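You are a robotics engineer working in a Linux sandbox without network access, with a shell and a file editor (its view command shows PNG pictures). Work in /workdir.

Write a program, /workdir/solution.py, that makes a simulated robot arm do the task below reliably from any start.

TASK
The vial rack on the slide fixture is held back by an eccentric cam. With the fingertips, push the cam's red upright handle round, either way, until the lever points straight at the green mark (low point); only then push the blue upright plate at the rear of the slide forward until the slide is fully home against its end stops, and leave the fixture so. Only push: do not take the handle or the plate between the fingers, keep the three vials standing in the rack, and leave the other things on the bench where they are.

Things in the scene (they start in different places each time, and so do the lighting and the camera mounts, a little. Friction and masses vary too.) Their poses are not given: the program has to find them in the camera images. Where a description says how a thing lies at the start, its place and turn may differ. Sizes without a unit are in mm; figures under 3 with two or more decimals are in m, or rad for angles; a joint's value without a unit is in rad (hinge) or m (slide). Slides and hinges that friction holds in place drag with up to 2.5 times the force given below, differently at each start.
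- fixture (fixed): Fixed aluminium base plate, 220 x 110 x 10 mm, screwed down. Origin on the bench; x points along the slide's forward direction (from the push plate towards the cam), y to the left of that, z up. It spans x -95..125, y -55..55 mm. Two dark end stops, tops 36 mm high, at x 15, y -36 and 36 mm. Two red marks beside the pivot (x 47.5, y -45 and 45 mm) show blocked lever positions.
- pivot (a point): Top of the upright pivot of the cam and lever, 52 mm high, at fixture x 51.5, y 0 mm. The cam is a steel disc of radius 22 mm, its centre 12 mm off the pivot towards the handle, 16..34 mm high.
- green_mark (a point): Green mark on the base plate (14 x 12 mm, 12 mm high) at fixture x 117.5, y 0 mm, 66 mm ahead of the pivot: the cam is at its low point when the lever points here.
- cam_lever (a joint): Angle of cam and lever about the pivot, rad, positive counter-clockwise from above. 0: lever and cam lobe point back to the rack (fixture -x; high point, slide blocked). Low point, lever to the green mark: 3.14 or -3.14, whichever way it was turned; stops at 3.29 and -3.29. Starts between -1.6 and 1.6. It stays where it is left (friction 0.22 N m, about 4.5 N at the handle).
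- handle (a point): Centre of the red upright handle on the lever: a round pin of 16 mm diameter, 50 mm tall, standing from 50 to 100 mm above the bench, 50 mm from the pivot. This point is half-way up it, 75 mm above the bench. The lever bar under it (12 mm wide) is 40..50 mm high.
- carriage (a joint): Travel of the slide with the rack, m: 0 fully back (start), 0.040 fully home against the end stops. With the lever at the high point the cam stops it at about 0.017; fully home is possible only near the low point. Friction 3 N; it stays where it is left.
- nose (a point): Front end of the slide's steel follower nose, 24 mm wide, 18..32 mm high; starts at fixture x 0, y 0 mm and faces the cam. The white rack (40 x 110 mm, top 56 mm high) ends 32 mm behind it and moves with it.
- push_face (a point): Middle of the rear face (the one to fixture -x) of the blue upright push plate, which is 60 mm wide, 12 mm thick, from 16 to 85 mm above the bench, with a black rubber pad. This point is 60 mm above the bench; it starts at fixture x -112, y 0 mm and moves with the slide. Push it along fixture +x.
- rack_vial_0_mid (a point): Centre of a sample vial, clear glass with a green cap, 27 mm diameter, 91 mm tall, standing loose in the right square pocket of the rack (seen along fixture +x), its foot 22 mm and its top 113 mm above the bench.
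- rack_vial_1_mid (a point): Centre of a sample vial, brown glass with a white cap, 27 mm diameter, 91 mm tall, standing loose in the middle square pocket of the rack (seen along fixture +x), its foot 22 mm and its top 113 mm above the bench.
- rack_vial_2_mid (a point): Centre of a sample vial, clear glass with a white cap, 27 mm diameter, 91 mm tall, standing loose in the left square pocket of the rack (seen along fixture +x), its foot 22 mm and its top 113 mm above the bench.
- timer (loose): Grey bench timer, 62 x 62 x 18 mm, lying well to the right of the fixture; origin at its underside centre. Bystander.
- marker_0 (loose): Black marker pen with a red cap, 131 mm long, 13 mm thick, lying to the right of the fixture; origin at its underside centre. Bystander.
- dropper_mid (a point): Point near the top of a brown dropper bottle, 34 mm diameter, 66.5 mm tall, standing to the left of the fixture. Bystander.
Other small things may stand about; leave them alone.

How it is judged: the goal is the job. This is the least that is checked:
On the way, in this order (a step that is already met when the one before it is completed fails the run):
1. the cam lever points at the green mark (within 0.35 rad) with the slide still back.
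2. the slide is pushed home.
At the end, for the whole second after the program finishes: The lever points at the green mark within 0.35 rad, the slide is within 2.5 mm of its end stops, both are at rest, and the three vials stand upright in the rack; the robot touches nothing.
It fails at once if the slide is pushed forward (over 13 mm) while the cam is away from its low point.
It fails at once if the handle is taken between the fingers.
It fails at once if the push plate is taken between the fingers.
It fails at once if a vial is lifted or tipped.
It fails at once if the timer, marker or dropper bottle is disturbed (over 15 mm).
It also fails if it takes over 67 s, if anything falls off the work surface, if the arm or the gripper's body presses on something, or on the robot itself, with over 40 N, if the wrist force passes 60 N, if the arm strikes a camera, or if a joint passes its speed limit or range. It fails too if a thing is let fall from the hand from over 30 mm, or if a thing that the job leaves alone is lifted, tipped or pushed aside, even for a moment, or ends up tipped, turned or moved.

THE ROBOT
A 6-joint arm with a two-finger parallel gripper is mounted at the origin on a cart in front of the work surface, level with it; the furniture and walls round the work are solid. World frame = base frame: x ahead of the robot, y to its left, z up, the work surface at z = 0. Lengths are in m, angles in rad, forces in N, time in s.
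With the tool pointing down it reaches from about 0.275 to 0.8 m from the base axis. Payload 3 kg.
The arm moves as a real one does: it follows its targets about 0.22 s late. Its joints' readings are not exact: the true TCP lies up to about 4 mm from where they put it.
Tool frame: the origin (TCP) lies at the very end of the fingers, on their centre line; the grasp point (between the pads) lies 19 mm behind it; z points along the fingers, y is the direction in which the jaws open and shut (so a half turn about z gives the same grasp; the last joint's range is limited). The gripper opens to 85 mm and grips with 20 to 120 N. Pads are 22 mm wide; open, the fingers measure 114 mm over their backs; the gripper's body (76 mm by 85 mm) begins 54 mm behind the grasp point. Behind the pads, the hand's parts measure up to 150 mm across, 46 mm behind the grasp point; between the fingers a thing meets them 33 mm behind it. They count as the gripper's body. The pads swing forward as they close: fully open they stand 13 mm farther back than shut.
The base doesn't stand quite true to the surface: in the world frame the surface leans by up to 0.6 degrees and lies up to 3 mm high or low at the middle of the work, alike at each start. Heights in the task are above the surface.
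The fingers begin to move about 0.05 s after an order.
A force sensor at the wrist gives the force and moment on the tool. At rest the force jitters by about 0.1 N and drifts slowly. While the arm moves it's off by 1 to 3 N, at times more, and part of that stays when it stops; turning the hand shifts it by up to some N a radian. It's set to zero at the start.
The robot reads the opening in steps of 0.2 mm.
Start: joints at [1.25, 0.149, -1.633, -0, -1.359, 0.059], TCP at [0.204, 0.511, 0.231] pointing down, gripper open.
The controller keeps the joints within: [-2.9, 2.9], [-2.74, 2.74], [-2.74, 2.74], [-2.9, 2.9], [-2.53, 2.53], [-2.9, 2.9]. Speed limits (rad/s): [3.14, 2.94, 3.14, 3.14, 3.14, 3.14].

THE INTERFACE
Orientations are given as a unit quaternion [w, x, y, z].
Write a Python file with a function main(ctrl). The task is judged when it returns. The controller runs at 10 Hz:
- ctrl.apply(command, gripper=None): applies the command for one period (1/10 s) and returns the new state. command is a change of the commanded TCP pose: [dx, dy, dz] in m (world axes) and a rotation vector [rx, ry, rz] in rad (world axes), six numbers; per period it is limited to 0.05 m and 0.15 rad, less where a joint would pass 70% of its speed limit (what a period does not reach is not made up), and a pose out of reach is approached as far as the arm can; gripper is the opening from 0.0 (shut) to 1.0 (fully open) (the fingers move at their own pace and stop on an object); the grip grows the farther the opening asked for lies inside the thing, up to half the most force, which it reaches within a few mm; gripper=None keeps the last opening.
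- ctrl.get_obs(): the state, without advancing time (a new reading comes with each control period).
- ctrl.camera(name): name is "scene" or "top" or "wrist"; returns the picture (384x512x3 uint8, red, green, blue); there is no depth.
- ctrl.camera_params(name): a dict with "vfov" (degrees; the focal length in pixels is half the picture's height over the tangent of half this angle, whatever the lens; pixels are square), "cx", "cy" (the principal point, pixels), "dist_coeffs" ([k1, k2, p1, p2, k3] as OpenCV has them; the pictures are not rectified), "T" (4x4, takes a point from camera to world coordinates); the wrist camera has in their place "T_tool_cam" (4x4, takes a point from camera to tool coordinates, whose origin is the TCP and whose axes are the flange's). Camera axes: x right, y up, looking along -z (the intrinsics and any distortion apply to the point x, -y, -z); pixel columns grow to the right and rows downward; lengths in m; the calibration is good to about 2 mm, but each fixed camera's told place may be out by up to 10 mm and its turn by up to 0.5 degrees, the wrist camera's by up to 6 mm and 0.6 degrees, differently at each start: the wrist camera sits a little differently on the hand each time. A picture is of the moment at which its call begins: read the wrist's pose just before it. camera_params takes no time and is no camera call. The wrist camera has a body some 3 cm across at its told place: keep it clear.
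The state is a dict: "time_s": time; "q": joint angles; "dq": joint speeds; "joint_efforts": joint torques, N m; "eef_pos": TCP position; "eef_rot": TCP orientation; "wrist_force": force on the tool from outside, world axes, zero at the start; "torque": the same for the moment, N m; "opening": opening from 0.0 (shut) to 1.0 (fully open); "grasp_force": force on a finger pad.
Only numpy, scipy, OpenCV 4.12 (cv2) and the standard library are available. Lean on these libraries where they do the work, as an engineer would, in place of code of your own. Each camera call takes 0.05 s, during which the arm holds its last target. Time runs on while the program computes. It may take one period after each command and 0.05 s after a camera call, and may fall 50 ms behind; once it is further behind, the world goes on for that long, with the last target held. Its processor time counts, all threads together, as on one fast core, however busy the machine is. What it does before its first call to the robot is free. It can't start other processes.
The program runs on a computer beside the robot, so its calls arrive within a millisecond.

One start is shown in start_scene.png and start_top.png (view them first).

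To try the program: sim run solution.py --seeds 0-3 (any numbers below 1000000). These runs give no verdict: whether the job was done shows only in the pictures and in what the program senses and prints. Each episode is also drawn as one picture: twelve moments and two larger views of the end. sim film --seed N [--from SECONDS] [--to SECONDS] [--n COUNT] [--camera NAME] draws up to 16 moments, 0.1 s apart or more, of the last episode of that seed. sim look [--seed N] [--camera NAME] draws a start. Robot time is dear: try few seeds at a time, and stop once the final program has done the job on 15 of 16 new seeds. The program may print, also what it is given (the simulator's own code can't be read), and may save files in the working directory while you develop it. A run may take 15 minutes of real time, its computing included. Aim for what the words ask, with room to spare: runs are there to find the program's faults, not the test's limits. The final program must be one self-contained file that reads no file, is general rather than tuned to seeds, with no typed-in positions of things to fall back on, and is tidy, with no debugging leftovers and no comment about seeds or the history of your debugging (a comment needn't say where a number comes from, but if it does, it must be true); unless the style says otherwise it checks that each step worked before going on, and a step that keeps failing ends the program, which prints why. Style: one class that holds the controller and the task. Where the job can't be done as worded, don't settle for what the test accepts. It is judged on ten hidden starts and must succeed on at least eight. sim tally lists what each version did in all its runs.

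View /workdir/start_scene.png

View /workdir/start_top.png

```bash
cd /workdir; ls -la; sim --help; nproc; python3 -c "import cv2,scipy;print(cv2.__version__,scipy.__version__)"
```

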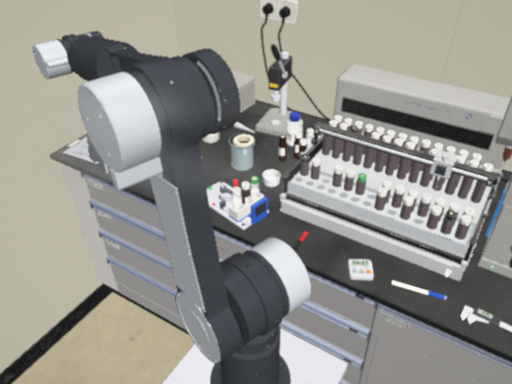

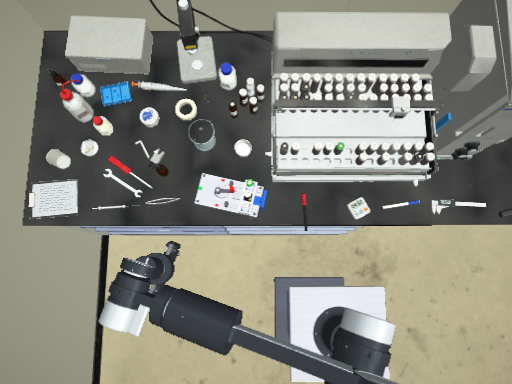

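```text
total 588
drwxr-xr-x  3 agent agent   4096 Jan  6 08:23 .
drwxr-xr-x 23 root  root    4096 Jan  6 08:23 ..
drwxr-xr-x  2 agent agent   4096 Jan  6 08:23 pics
-rw-r--r--  1 agent agent 316457 Jan  1  1970 start_scene.png
-rw-r--r--  1 agent agent 270086 Jan  1  1970 start_top.png
usage: sim [-h] {run,look,film,tally} ...

positional arguments:
  {run,look,film,tally}

options:
  -h, --help            show this help message and exit
4
4.12.0 1.16.1
```

```bash
cd /workdir; sim run --help; sim look --help; sim film --help; ls pics; for s in 0 1 2 3 4 5; do sim look --seed $s --camera top; done; sim look --seed 0 --camera wrist
```

```text
usage: sim run [-h] [--seeds SEEDS] [--film] program

positional arguments:
  program

options:
  -h, --help     show this help message and exit
  --seeds SEEDS
  --film
usage: sim look [-h] [--seed SEED] [--camera CAMERA]

options:
  -h, --help       show this help message and exit
  --seed SEED
  --camera CAMERA
usage: sim film [-h] [--seed SEED] [--from START] [--to STOP] [--n N]
                [--camera CAMERA]

options:
  -h, --help       show this help message and exit
  --seed SEED
  --from START
  --to STOP
  --n N
  --camera CAMERA
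picture: /workdir/pics/look_1.png
picture: /workdir/pics/look_2.png
picture: /workdir/pics/look_3.png
picture: /workdir/pics/look_4.png
picture: /workdir/pics/look_5.png
picture: /workdir/pics/look_6.png
picture: /workdir/pics/look_7.png
```

```bash
cd /workdir; python3 -c "
import cv2,numpy as np
ims=[cv2.imread(f'pics/look_{i}.png') for i in range(1,8)]
print([i.shape for i in ims])
cv2.imwrite('m.png',np.vstack([np.hstack(ims[0:3]),np.hstack(ims[3:6])]))
"
```

View /workdir/m.png

View /workdir/pics/look_7.png

```text
[(384, 512, 3), (384, 512, 3), (384, 512, 3), (384, 512, 3), (384, 512, 3), (384, 512, 3), (384, 512, 3)]
```

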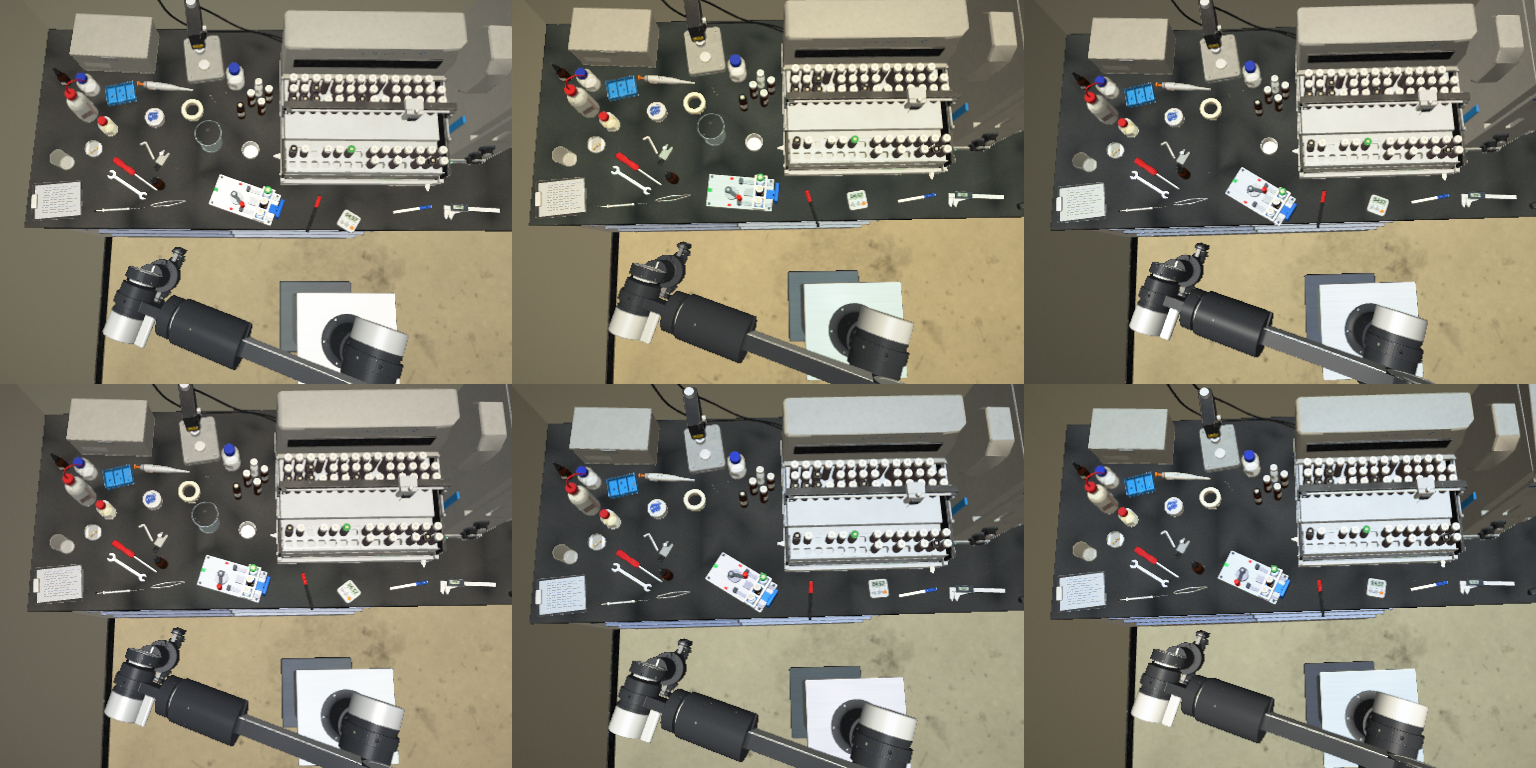

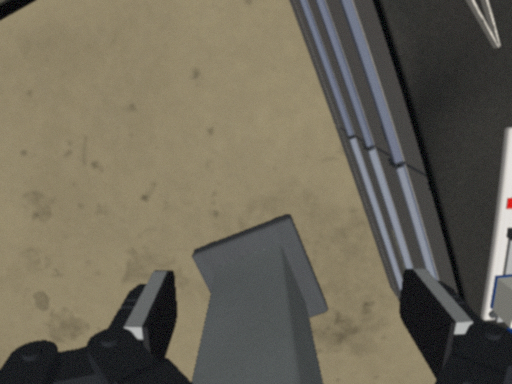

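```bash
cd /workdir; mkdir -p d; cat > probe.py <<'E'
import numpy as np, cv2, pickle
np.set_printoptions(precision=4,suppress=True)
def main(ctrl):
    print(ctrl.get_obs())
    for n in ['scene','top','wrist']:
        print(n,ctrl.camera_params(n))
    pickle.dump({n:(ctrl.camera(n),ctrl.camera_params(n)) for n in ['scene','top','wrist']},open('d/p0.pkl','wb'))
E
sim run probe.py --seeds 0; ls d pics
```

```text
seed 0: ran (1.45 s)
  peaks (forces smoothed over 0.04 s; joint_speed as a share of its limit): {'wrist_N': 0.02, 'joint_speed': 0.0}
  printed:
    {'time_s': 0.0, 'q': array([ 1.2499,  0.1496, -1.6335,  0.0001, -1.3595,  0.0589]), 'dq': array([ 0.0011, -0.0007, -0.0014, -0.0006, -0.003 ,  0.    ]), 'joint_efforts': array([  0.042 , -25.203 ,  25.4035,  -0.7139,   0.0041,   0.012 ]), 'eef_pos': array([0.2038, 0.5106, 0.2308]), 'eef_rot': array([ 0.0003,  0.8279,  0.5609, -0.0004]), 'wrist_force': array([0., 0., 0.]), 'torque': array([-0.0001, -0.0009,  0.0005]), 'grasp_force': 0.0, 'opening': 0.9997189695550351}
    scene {'vfov': 44.552432629373165, 'cx': 260.9790364501547, 'cy': 191.7746995239306, 'dist_coeffs': array([0.0523, 0.    , 0.    , 0.    , 0.    ]), 'T': array([[ 0.5066,  0.5513, -0.6629, -0.4405],
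           [-0.8618,  0.301 , -0.4082, -0.2992],
           [-0.0255,  0.7781,  0.6276,  0.9178],
           [ 0.    ,  0.    ,  0.    ,  1.    ]])}
    top {'vfov': 50.370879910973265, 'cx': 260.0628610295595, 'cy': 189.59051205290868, 'dist_coeffs': array([-0.0221,  0.    ,  0.    ,  0.    ,  0.    ]), 'T': array([[-0.0003,  0.9813, -0.1923,  0.2273],
           [-1.    ,  0.001 ,  0.0065,  0.2897],
           [ 0.0066,  0.1923,  0.9813,  1.3661],
           [ 0.    ,  0.    ,  0.    ,  1.    ]])}
    wrist {'vfov': 52.954848483574466, 'cx': 258.8986362204954, 'cy': 194.52075904937698, 'dist_coeffs': array([-0.0961,  0.    ,  0.    ,  0.    ,  0.    ]), 'T_tool_cam': array([[ 0.0001,  0.9584,  0.2853,  0.0732],
           [ 1.    ,  0.    , -0.0003, -0.0095],
           [-0.0003,  0.2853, -0.9584, -0.1423],
           [ 0.    ,  0.    ,  0.    ,  1.    ]])}
1 run
d:
p0.pkl

pics:
look_1.png
look_2.png
look_3.png
look_4.png
look_5.png
look_6.png
look_7.png
```

```bash
cd /workdir; cat > t.py <<'E'
import cv2,numpy as np,pickle
d=pickle.load(open('d/p0.pkl','rb'))
im,p=d['top']
def ray(p,uv,z):
    f=192/np.tan(np.radians(p['vfov'])/2)
    K=np.array([[f,0,p['cx']],[0,f,p['cy']],[0,0,1]])
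    x,y=cv2.undistortPoints(np.array([[uv]],float),K,p['dist_coeffs']).ravel()
    v=p['T'][:3,:3]@[x,-y,-1];o=p['T'][:3,3]
    return o+v*(z-o[2])/v[2]
for uv in [(245,198),(214,190),(278,208),(283,184),(208,138),(250,150),(160,185),(245,228)]: print(uv,ray(p,uv,0.01))
ims=[cv2.imread(f'pics/look_{i}.png') for i in range(1,7)]
cr=[cv2.resize(i[140:250,175:305],None,fx=4,fy=4,interpolation=cv2.INTER_CUBIC) for i in ims]
cv2.imwrite('m.png',np.vstack([np.hstack(cr[:3]),np.hstack(cr[3:])]))
E
python3 t.py
```

View /workdir/m.png

```text
(245, 198) [0.46411496 0.33144823 0.01      ]
(214, 190) [0.49147771 0.43647893 0.01      ]
(278, 208) [0.43014804 0.22048422 0.01      ]
(283, 184) [0.5124719  0.20278533 0.01      ]
(208, 138) [0.67529111 0.46128967 0.01      ]
(250, 150) [0.63221529 0.31535629 0.01      ]
(160, 185) [0.50856321 0.61999661 0.01      ]
(245, 228) [0.36292218 0.3307671  0.01      ]
```

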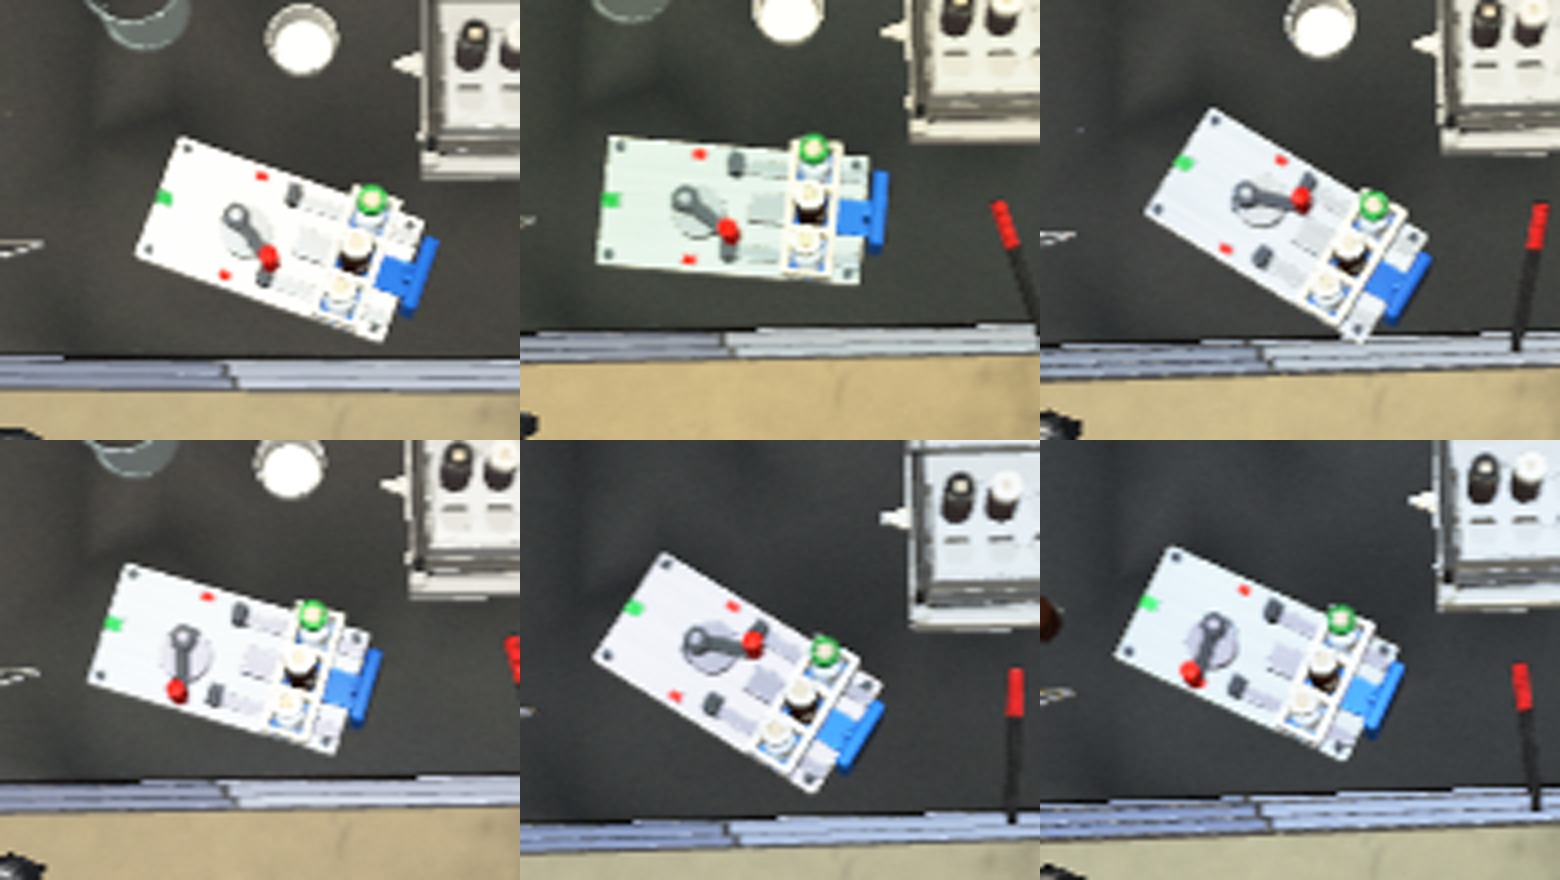

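```bash
cd /workdir; cat > probe.py <<'E'
import numpy as np, cv2, pickle
from scipy.spatial.transform import Rotation as R
np.set_printoptions(precision=4,suppress=True)
def down(y): return R.from_euler('z',y)*R.from_euler('x',np.pi)
def main(ctrl):
    o=ctrl.get_obs()
    pos=o['eef_pos'].copy(); rot=R.from_quat(o['eef_rot'],scalar_first=True)
    yaw=np.arctan2(*rot.as_matrix()[[1,0],0])
    out=[]
    def go(p,y,g=0.0):
        nonlocal pos,rot,yaw
        p=np.array(p); n=int(max(np.linalg.norm(p-pos)/0.02,abs(y-yaw)/0.09))+3
        p0,y0=pos.copy(),yaw
        for i in range(1,n+1):
            s=i/n; s=s*s*(3-2*s)
            pp=p0+(p-p0)*s; rr=down(y0+(y-y0)*s)
            ctrl.apply(np.r_[pp-pos,(rr*rot.inv()).as_rotvec()],g); pos,rot=pp,rr
        yaw=y
        for i in range(8):
            o=ctrl.apply(np.zeros(6),g)
            print(i,(o['eef_pos']-pos)*1000,end=';')
        print('\n',o['time_s'],o['q'],o['wrist_force'],o['opening'])
        o=ctrl.get_obs()
        out.append((o,{n:(ctrl.camera(n),ctrl.camera_params(n)) for n in ['wrist','scene','top']}))
    go([0.47,0.35,0.23],1.2)
    go([0.47,0.35,0.17],1.2)
    go([0.47,0.35,0.17],2.77)
    go([0.47,0.35,0.17],-0.37)
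    go([0.47,0.35,0.17],-1.94)
    go([0.47,0.35,0.17],-1.94,1.0)
    pickle.dump(out,open('d/p1.pkl','wb'))
E
sim run probe.py --seeds 0; python3 -c "
import pickle,cv2,numpy as np
d=pickle.load(open('d/p1.pkl','rb'))
for n in ['wrist','scene']:
  ims=[x[1][n][0][...,::-1] for x in d]
  cv2.imwrite(n+'.png',np.vstack([np.hstack(ims[0:3]),np.hstack(ims[3:6])]))
"
```

View /workdir/wrist.png

View /workdir/scene.png

```text
seed 0: ran (17.4 s)
  peaks (forces smoothed over 0.04 s; joint_speed as a share of its limit): {'wrist_N': 0.86, 'joint_speed': 0.4}
  printed:
    0 [-5.5392  3.2971  0.8833];1 [-2.2234  1.3046  0.4282];2 [-0.9232  0.6111  0.4264];3 [-0.4318  0.4485  0.5365];4 [-0.1844  0.3815  0.6158];5 [-0.0746  0.3292  0.566 ];6 [0.0482 0.2733 0.5854];7 [0.0934 0.2034 0.5438];
     2.6 [ 0.6955  0.2429 -1.5268  0.0001 -1.371  -0.5048] [-0.2771  0.1945 -0.2245] 0.0
    0 [0.0637 0.051  8.5425];1 [0.0415 0.0204 3.7307];2 [0.2054 0.1424 2.0703];3 [0.3308 0.2564 1.5055];4 [0.3071 0.251  1.1476];5 [0.2709 0.2078 0.9079];6 [0.2328 0.1943 0.7463];7 [0.1918 0.1619 0.6444];
     4.15 [ 0.6953  0.2833 -1.6011  0.0001 -1.2562 -0.5048] [-0.2564  0.2058  0.0086] 0.0
    0 [-0.2256  0.3634 -0.1757];1 [-0.2054  0.3669 -0.1613];2 [-0.207   0.3676 -0.1591];3 [-0.2136  0.3792 -0.1703];4 [-0.2041  0.3987 -0.1724];5 [-0.2053  0.3782 -0.1604];6 [-0.208   0.3873 -0.173 ];7 [-0.2229  0.4114 -0.1641];
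     7.1 [ 0.6953  0.2845 -1.6011  0.0016 -1.2561 -2.0752] [-1.0234 -0.2498  0.0098] 0.0
    0 [-0.1863 -0.5006 -0.1493];1 [-0.2023 -0.5005 -0.1748];2 [-0.1931 -0.4887 -0.1464];3 [-0.1768 -0.4955 -0.1485];4 [-0.0973 -0.5887 -0.1147];5 [ 0.2303 -0.9345 -0.0524];6 [ 0.2139 -0.9304 -0.0705];7 [ 0.2257 -0.9415 -0.0573];
     11.75 [ 0.6941  0.2845 -1.6011 -0.0005 -1.2577  1.0663] [ 0.4291 -0.8021 -0.097 ] 0.0
    0 [ 0.2226 -0.9227 -0.0498];1 [-0.0259 -0.4997 -0.0052];2 [0.1413 0.2427 0.5636];3 [0.1596 0.4635 0.7426];4 [0.1767 0.4747 0.746 ];5 [0.1549 0.4747 0.7294];6 [0.1508 0.4681 0.7257];7 [0.1546 0.479  0.7344];
     14.7 [ 0.6961  0.2845 -1.5995 -0.0005 -1.2577  2.6359] [-0.3654 -1.5139  0.098 ] 0.0
    0 [0.1603 0.4701 0.7457];1 [0.1357 0.4618 0.7191];2 [0.1629 0.4498 0.7326];3 [0.1671 0.4677 0.7334];4 [0.1694 0.4637 0.7396];5 [0.1536 0.4909 0.7357];6 [0.1594 0.4767 0.7336];7 [0.1632 0.4706 0.7326];
     15.95 [ 0.696   0.2845 -1.5995 -0.0005 -1.2577  2.636 ] [-0.3424 -1.3793 -0.034 ] 0.9997189695550351
seed 0 drawn, picture: /workdir/pics/film_2_0.png
1 run
```

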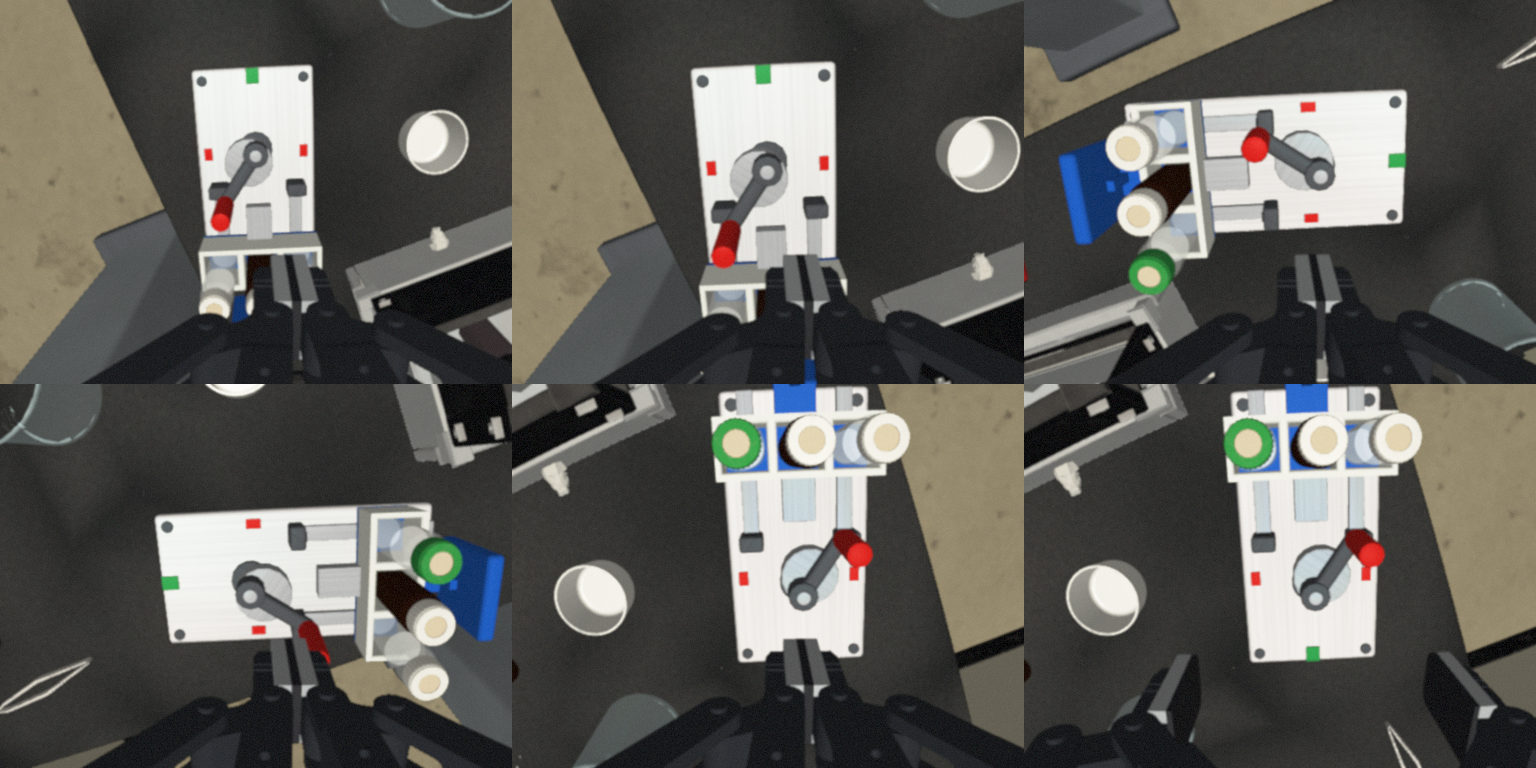

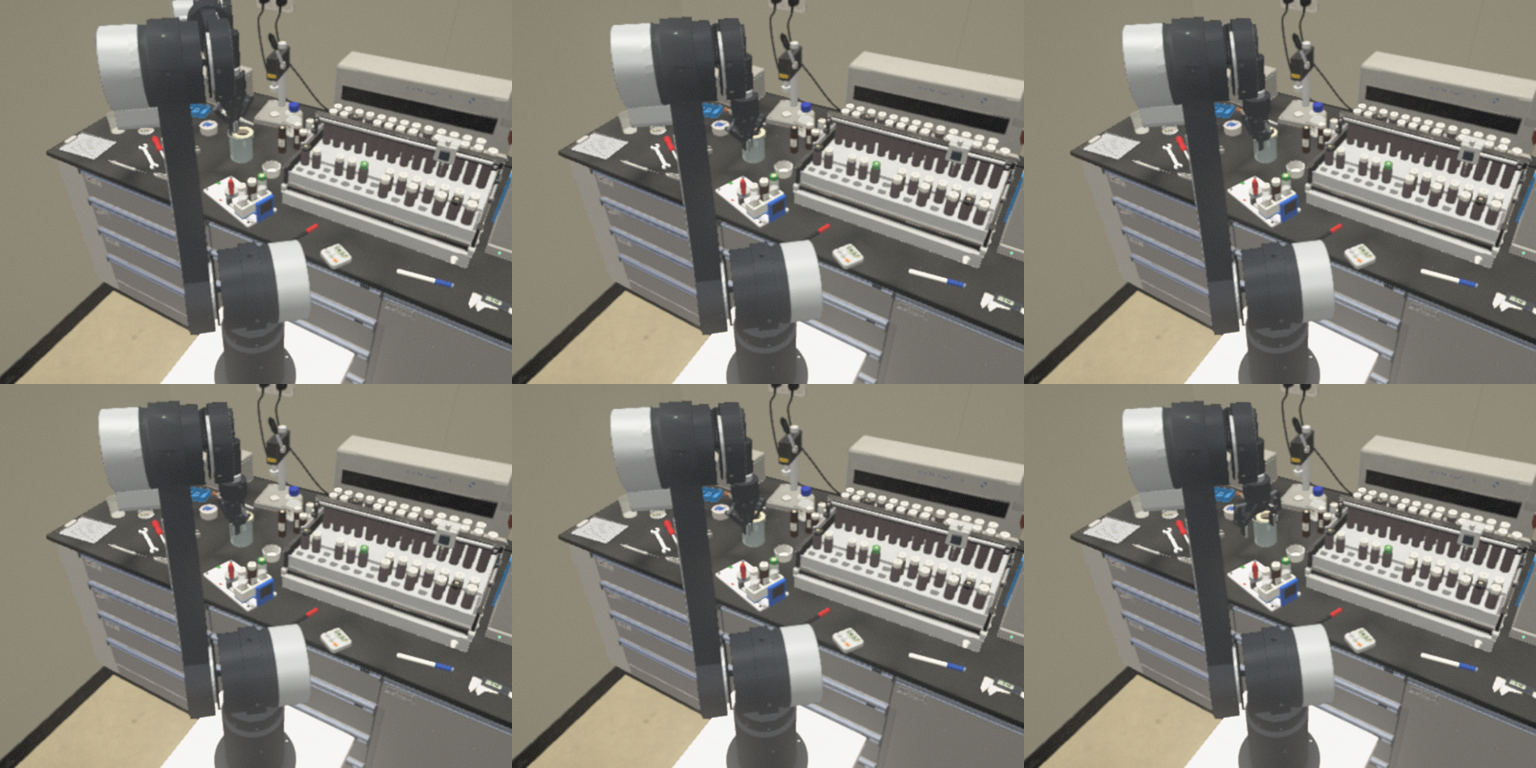

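```bash
cd /workdir; python3 -c "
import pickle,cv2,numpy as np
d=pickle.load(open('d/p1.pkl','rb'))
a=d[2][1]['wrist'][0][...,::-1]
g=(255*(a/255.)**0.5).astype(np.uint8)
A=cv2.resize(g[230:384,150:450],None,fx=4,fy=4,interpolation=cv2.INTER_CUBIC)
B=cv2.resize(a[70:300,20:420],None,fx=3,fy=3,interpolation=cv2.INTER_CUBIC)
cv2.imwrite('m.png',np.vstack([A,B]))
"; sim film --seed 0 --from 4 --to 12 --n 4
```

View /workdir/m.png

View /workdir/pics/film_2_0.png

```text
picture: /workdir/pics/part_0_0.png
```

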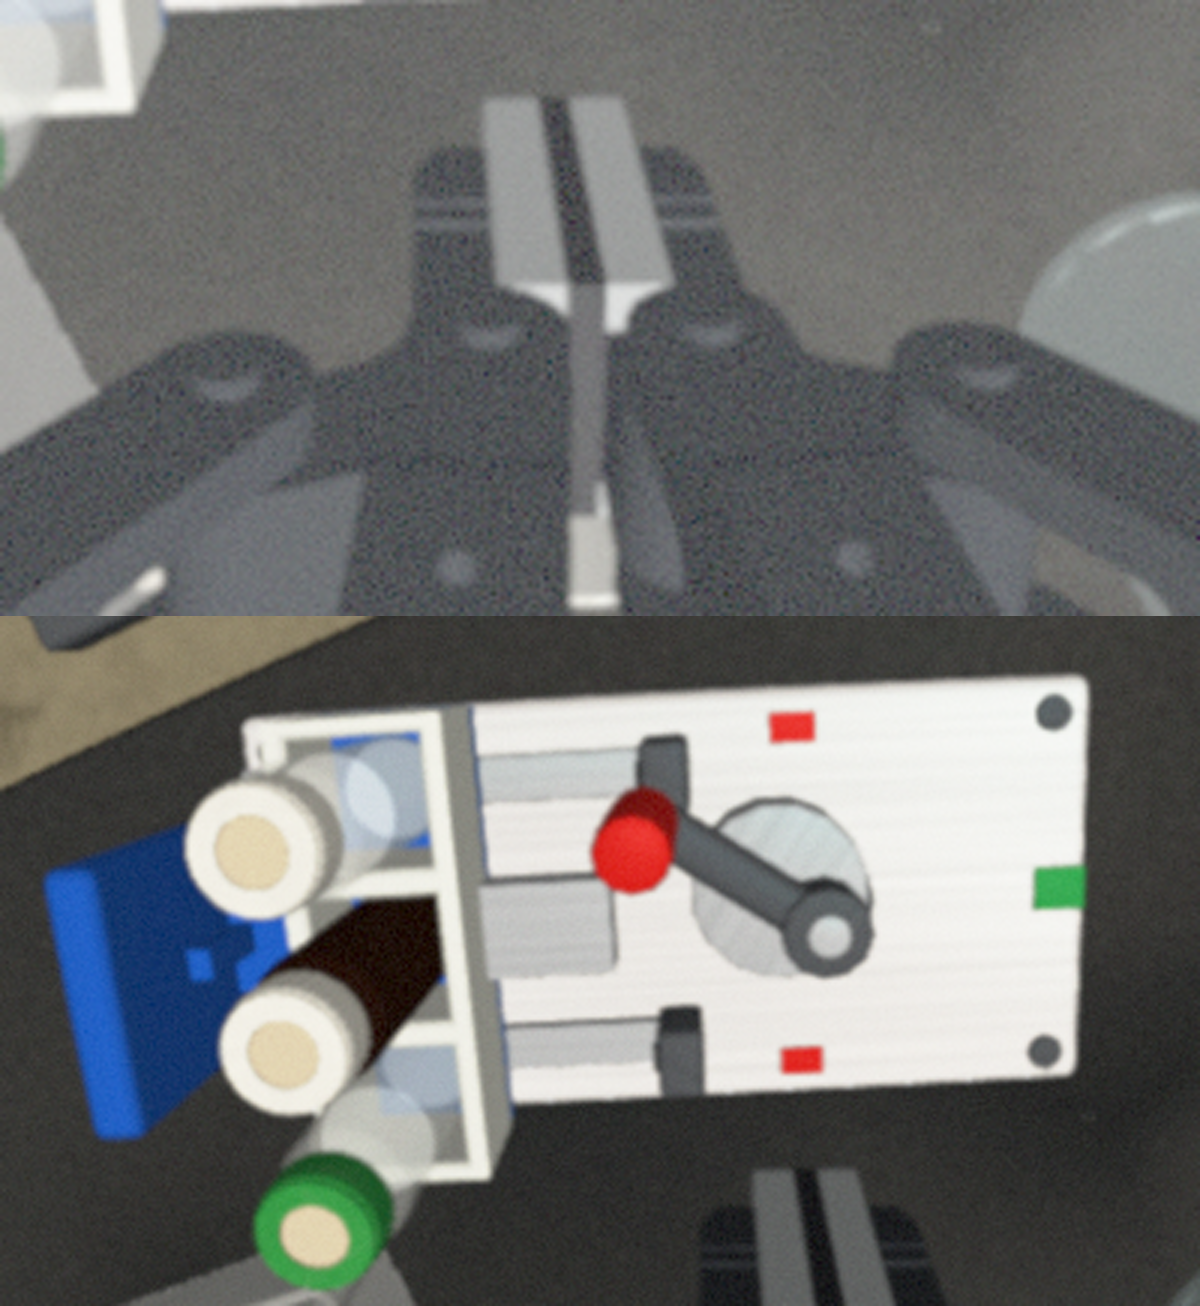

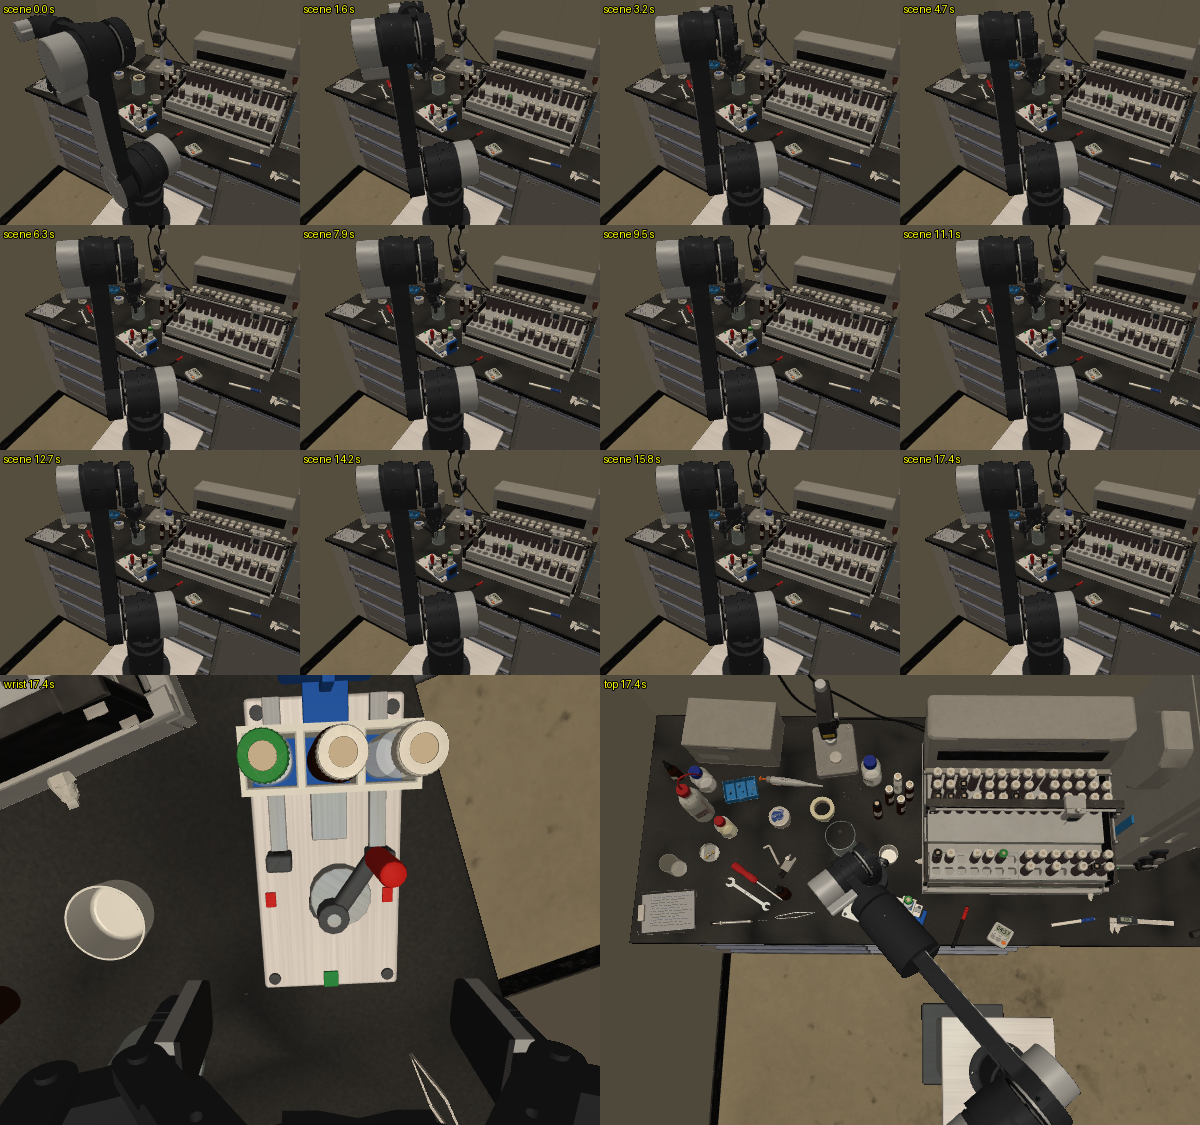

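```bash
cd /workdir; cat > t.py <<'E'
import cv2,numpy as np,pickle
from scipy.spatial.transform import Rotation as R
np.set_printoptions(precision=1,suppress=True)
d=pickle.load(open('d/p1.pkl','rb'))
def mask(im,c):
    f=im.astype(np.float32); o=np.delete(f,c,2).max(2)
    return (f[...,c]-o)/(f[...,c]+20)
def ray(p,T,uv,z):
    f=192/np.tan(np.radians(p['vfov'])/2)
    K=np.array([[f,0,p['cx']],[0,f,p['cy']],[0,0,1]])
    x,y=cv2.undistortPoints(np.array([[uv]],float),K,p['dist_coeffs']).ravel()
    v=T[:3,:3]@[x,-y,-1];o=T[:3,3]
    return o+v*(z-o[2])/v[2], (z-o[2])/v[2]/f
rows=[]
for o,c in d[1:4]:
    im,p=c['wrist'];T=np.eye(4);T[:3,:3]=R.from_quat(o['eef_rot'],scalar_first=True).as_matrix();T[:3,3]=o['eef_pos'];T=T@p['T_tool_cam']
    print()
    for ch in (0,1):
        m=mask(im,ch); n,l,s,ce=cv2.connectedComponentsWithStats((m>0.3).astype(np.uint8))
        for i in range(1,n):
            if s[i,4]>20:
                w,sc=ray(p,T,ce[i],0.011); print(ch,s[i],w*1000,'area',s[i,4]*sc**2*1e6,s[i,2:4]*sc*1000,np.median(im[l==i],0),np.median(m[l==i]))
    rows.append(np.hstack([np.clip(mask(im,ch)*255,0,255) for ch in range(3)]))
for k in (1,3):
  im=cv2.imread(f'pics/look_{k}.png')[...,::-1]
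  rows.append(np.hstack([np.clip(mask(im,ch)*255,0,255) for ch in range(3)]))
cv2.imwrite('m.png',np.vstack(rows[1:]))
for k in range(1,7):
  im=cv2.imread(f'pics/look_{k}.png')[...,::-1][160:215,190:222]; print(mask(im,1).max(),(mask(im,1)>0.2).sum())
E
python3 t.py
```

View /workdir/m.png

```text

0 [307 156  10  14 129] [504.6 347.8  11. ] area 82.06612452348092 [ 8.  11.2] [222.  48.  42.] 0.72357726
0 [194 161  10  15 128] [418.7 376.4  11. ] area 82.07225288783467 [ 8. 12.] [223.   50.   43.5] 0.713021
0 [199 220  29  49 998] [403.7 310.5  11. ] area 721.2022257683795 [24.7 41.7] [126.  29.  25.] 0.7217391
0 [246 291   7  15  42] [412.3 251.6  11. ] area 33.14191226584127 [ 6.2 13.3] [26.  9.  3.] 0.3488372
1 [244  64  14  19 249] [484.3 429.3  11. ] area 138.92117628430336 [10.5 14.2] [ 66. 176.  92.] 0.42857143

0 [276 102  16  10 146] [422.8 379.3  11. ] area 85.05453196944623 [12.2  7.6] [233.   58.   52.5] 0.6942698
0 [217 127  29  36 779] [435.7 330.8  11. ] area 480.0388309246898 [22.8 28.3] [219.  40.  35.] 0.729927
0 [139 166  27  30 233] [438.5 262.4  11. ] area 150.9925739510934 [21.7 24.2] [27.  9.  3.] 0.375
0 [115 169  45  47 362] [442.  246.6  11. ] area 238.45848317450157 [36.5 38.1] [29.5 10.   4. ] 0.36956522
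0 [280 214  14   9 117] [508.6 350.   11. ] area 80.59359039446686 [11.6  7.5] [226.  48.  42.] 0.722449
0 [  0 261   5  21  62] [465.4  88.4  11. ] area 46.896326321895394 [ 4.3 18.3] [103.   30.   29.5] 0.59831935
1 [365 154  17  13 216] [488.  431.7  11. ] area 136.21052935728434 [13.5 10.3] [ 58. 172.  85.] 0.4507772
1 [ 104  250   47   45 1165] [504.1 203.7  11. ] area 873.0055540643343 [40.7 39. ] [ 55. 149.  69.] 0.45945945

0 [246 135  15  10 139] [501.9 351.6  11. ] area 84.99889882054394 [11.7  7.8] [230.  60.  56.] 0.6787149
0 [378 188  51  55 640] [402.1 259.1  11. ] area 437.26766232775583 [42.2 45.5] [26.  8.  3.] 0.375
0 [298 236  33  45 666] [390.5 339.4  11. ] area 487.8442914733129 [28.2 38.5] [104.  21.  19.] 0.6721311
0 [252 242  14   9 111] [416.1 380.4  11. ] area 80.00159551023715 [11.9  7.6] [224.  51.  46.] 0.7107438
1 [ 412  154   50   46 1254] [421. 223.  11.] area 810.5752760973218 [40.2 37. ] [ 56. 152.  70.] 0.46067417
1 [161 193  17  13 204] [481.8 433.6  11. ] area 136.36700926610374 [13.9 10.6] [ 60. 172.  87.] 0.44329897
0.48319328 15
0.5443038 20
0.4612245 15
0.45136186 14
0.47674417 15
0.45982143 13
[ WARN:0@0.406] global loadsave.cpp:1063 imwrite_ Unsupported depth image for selected encoder is fallbacked to CV_8U.
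```

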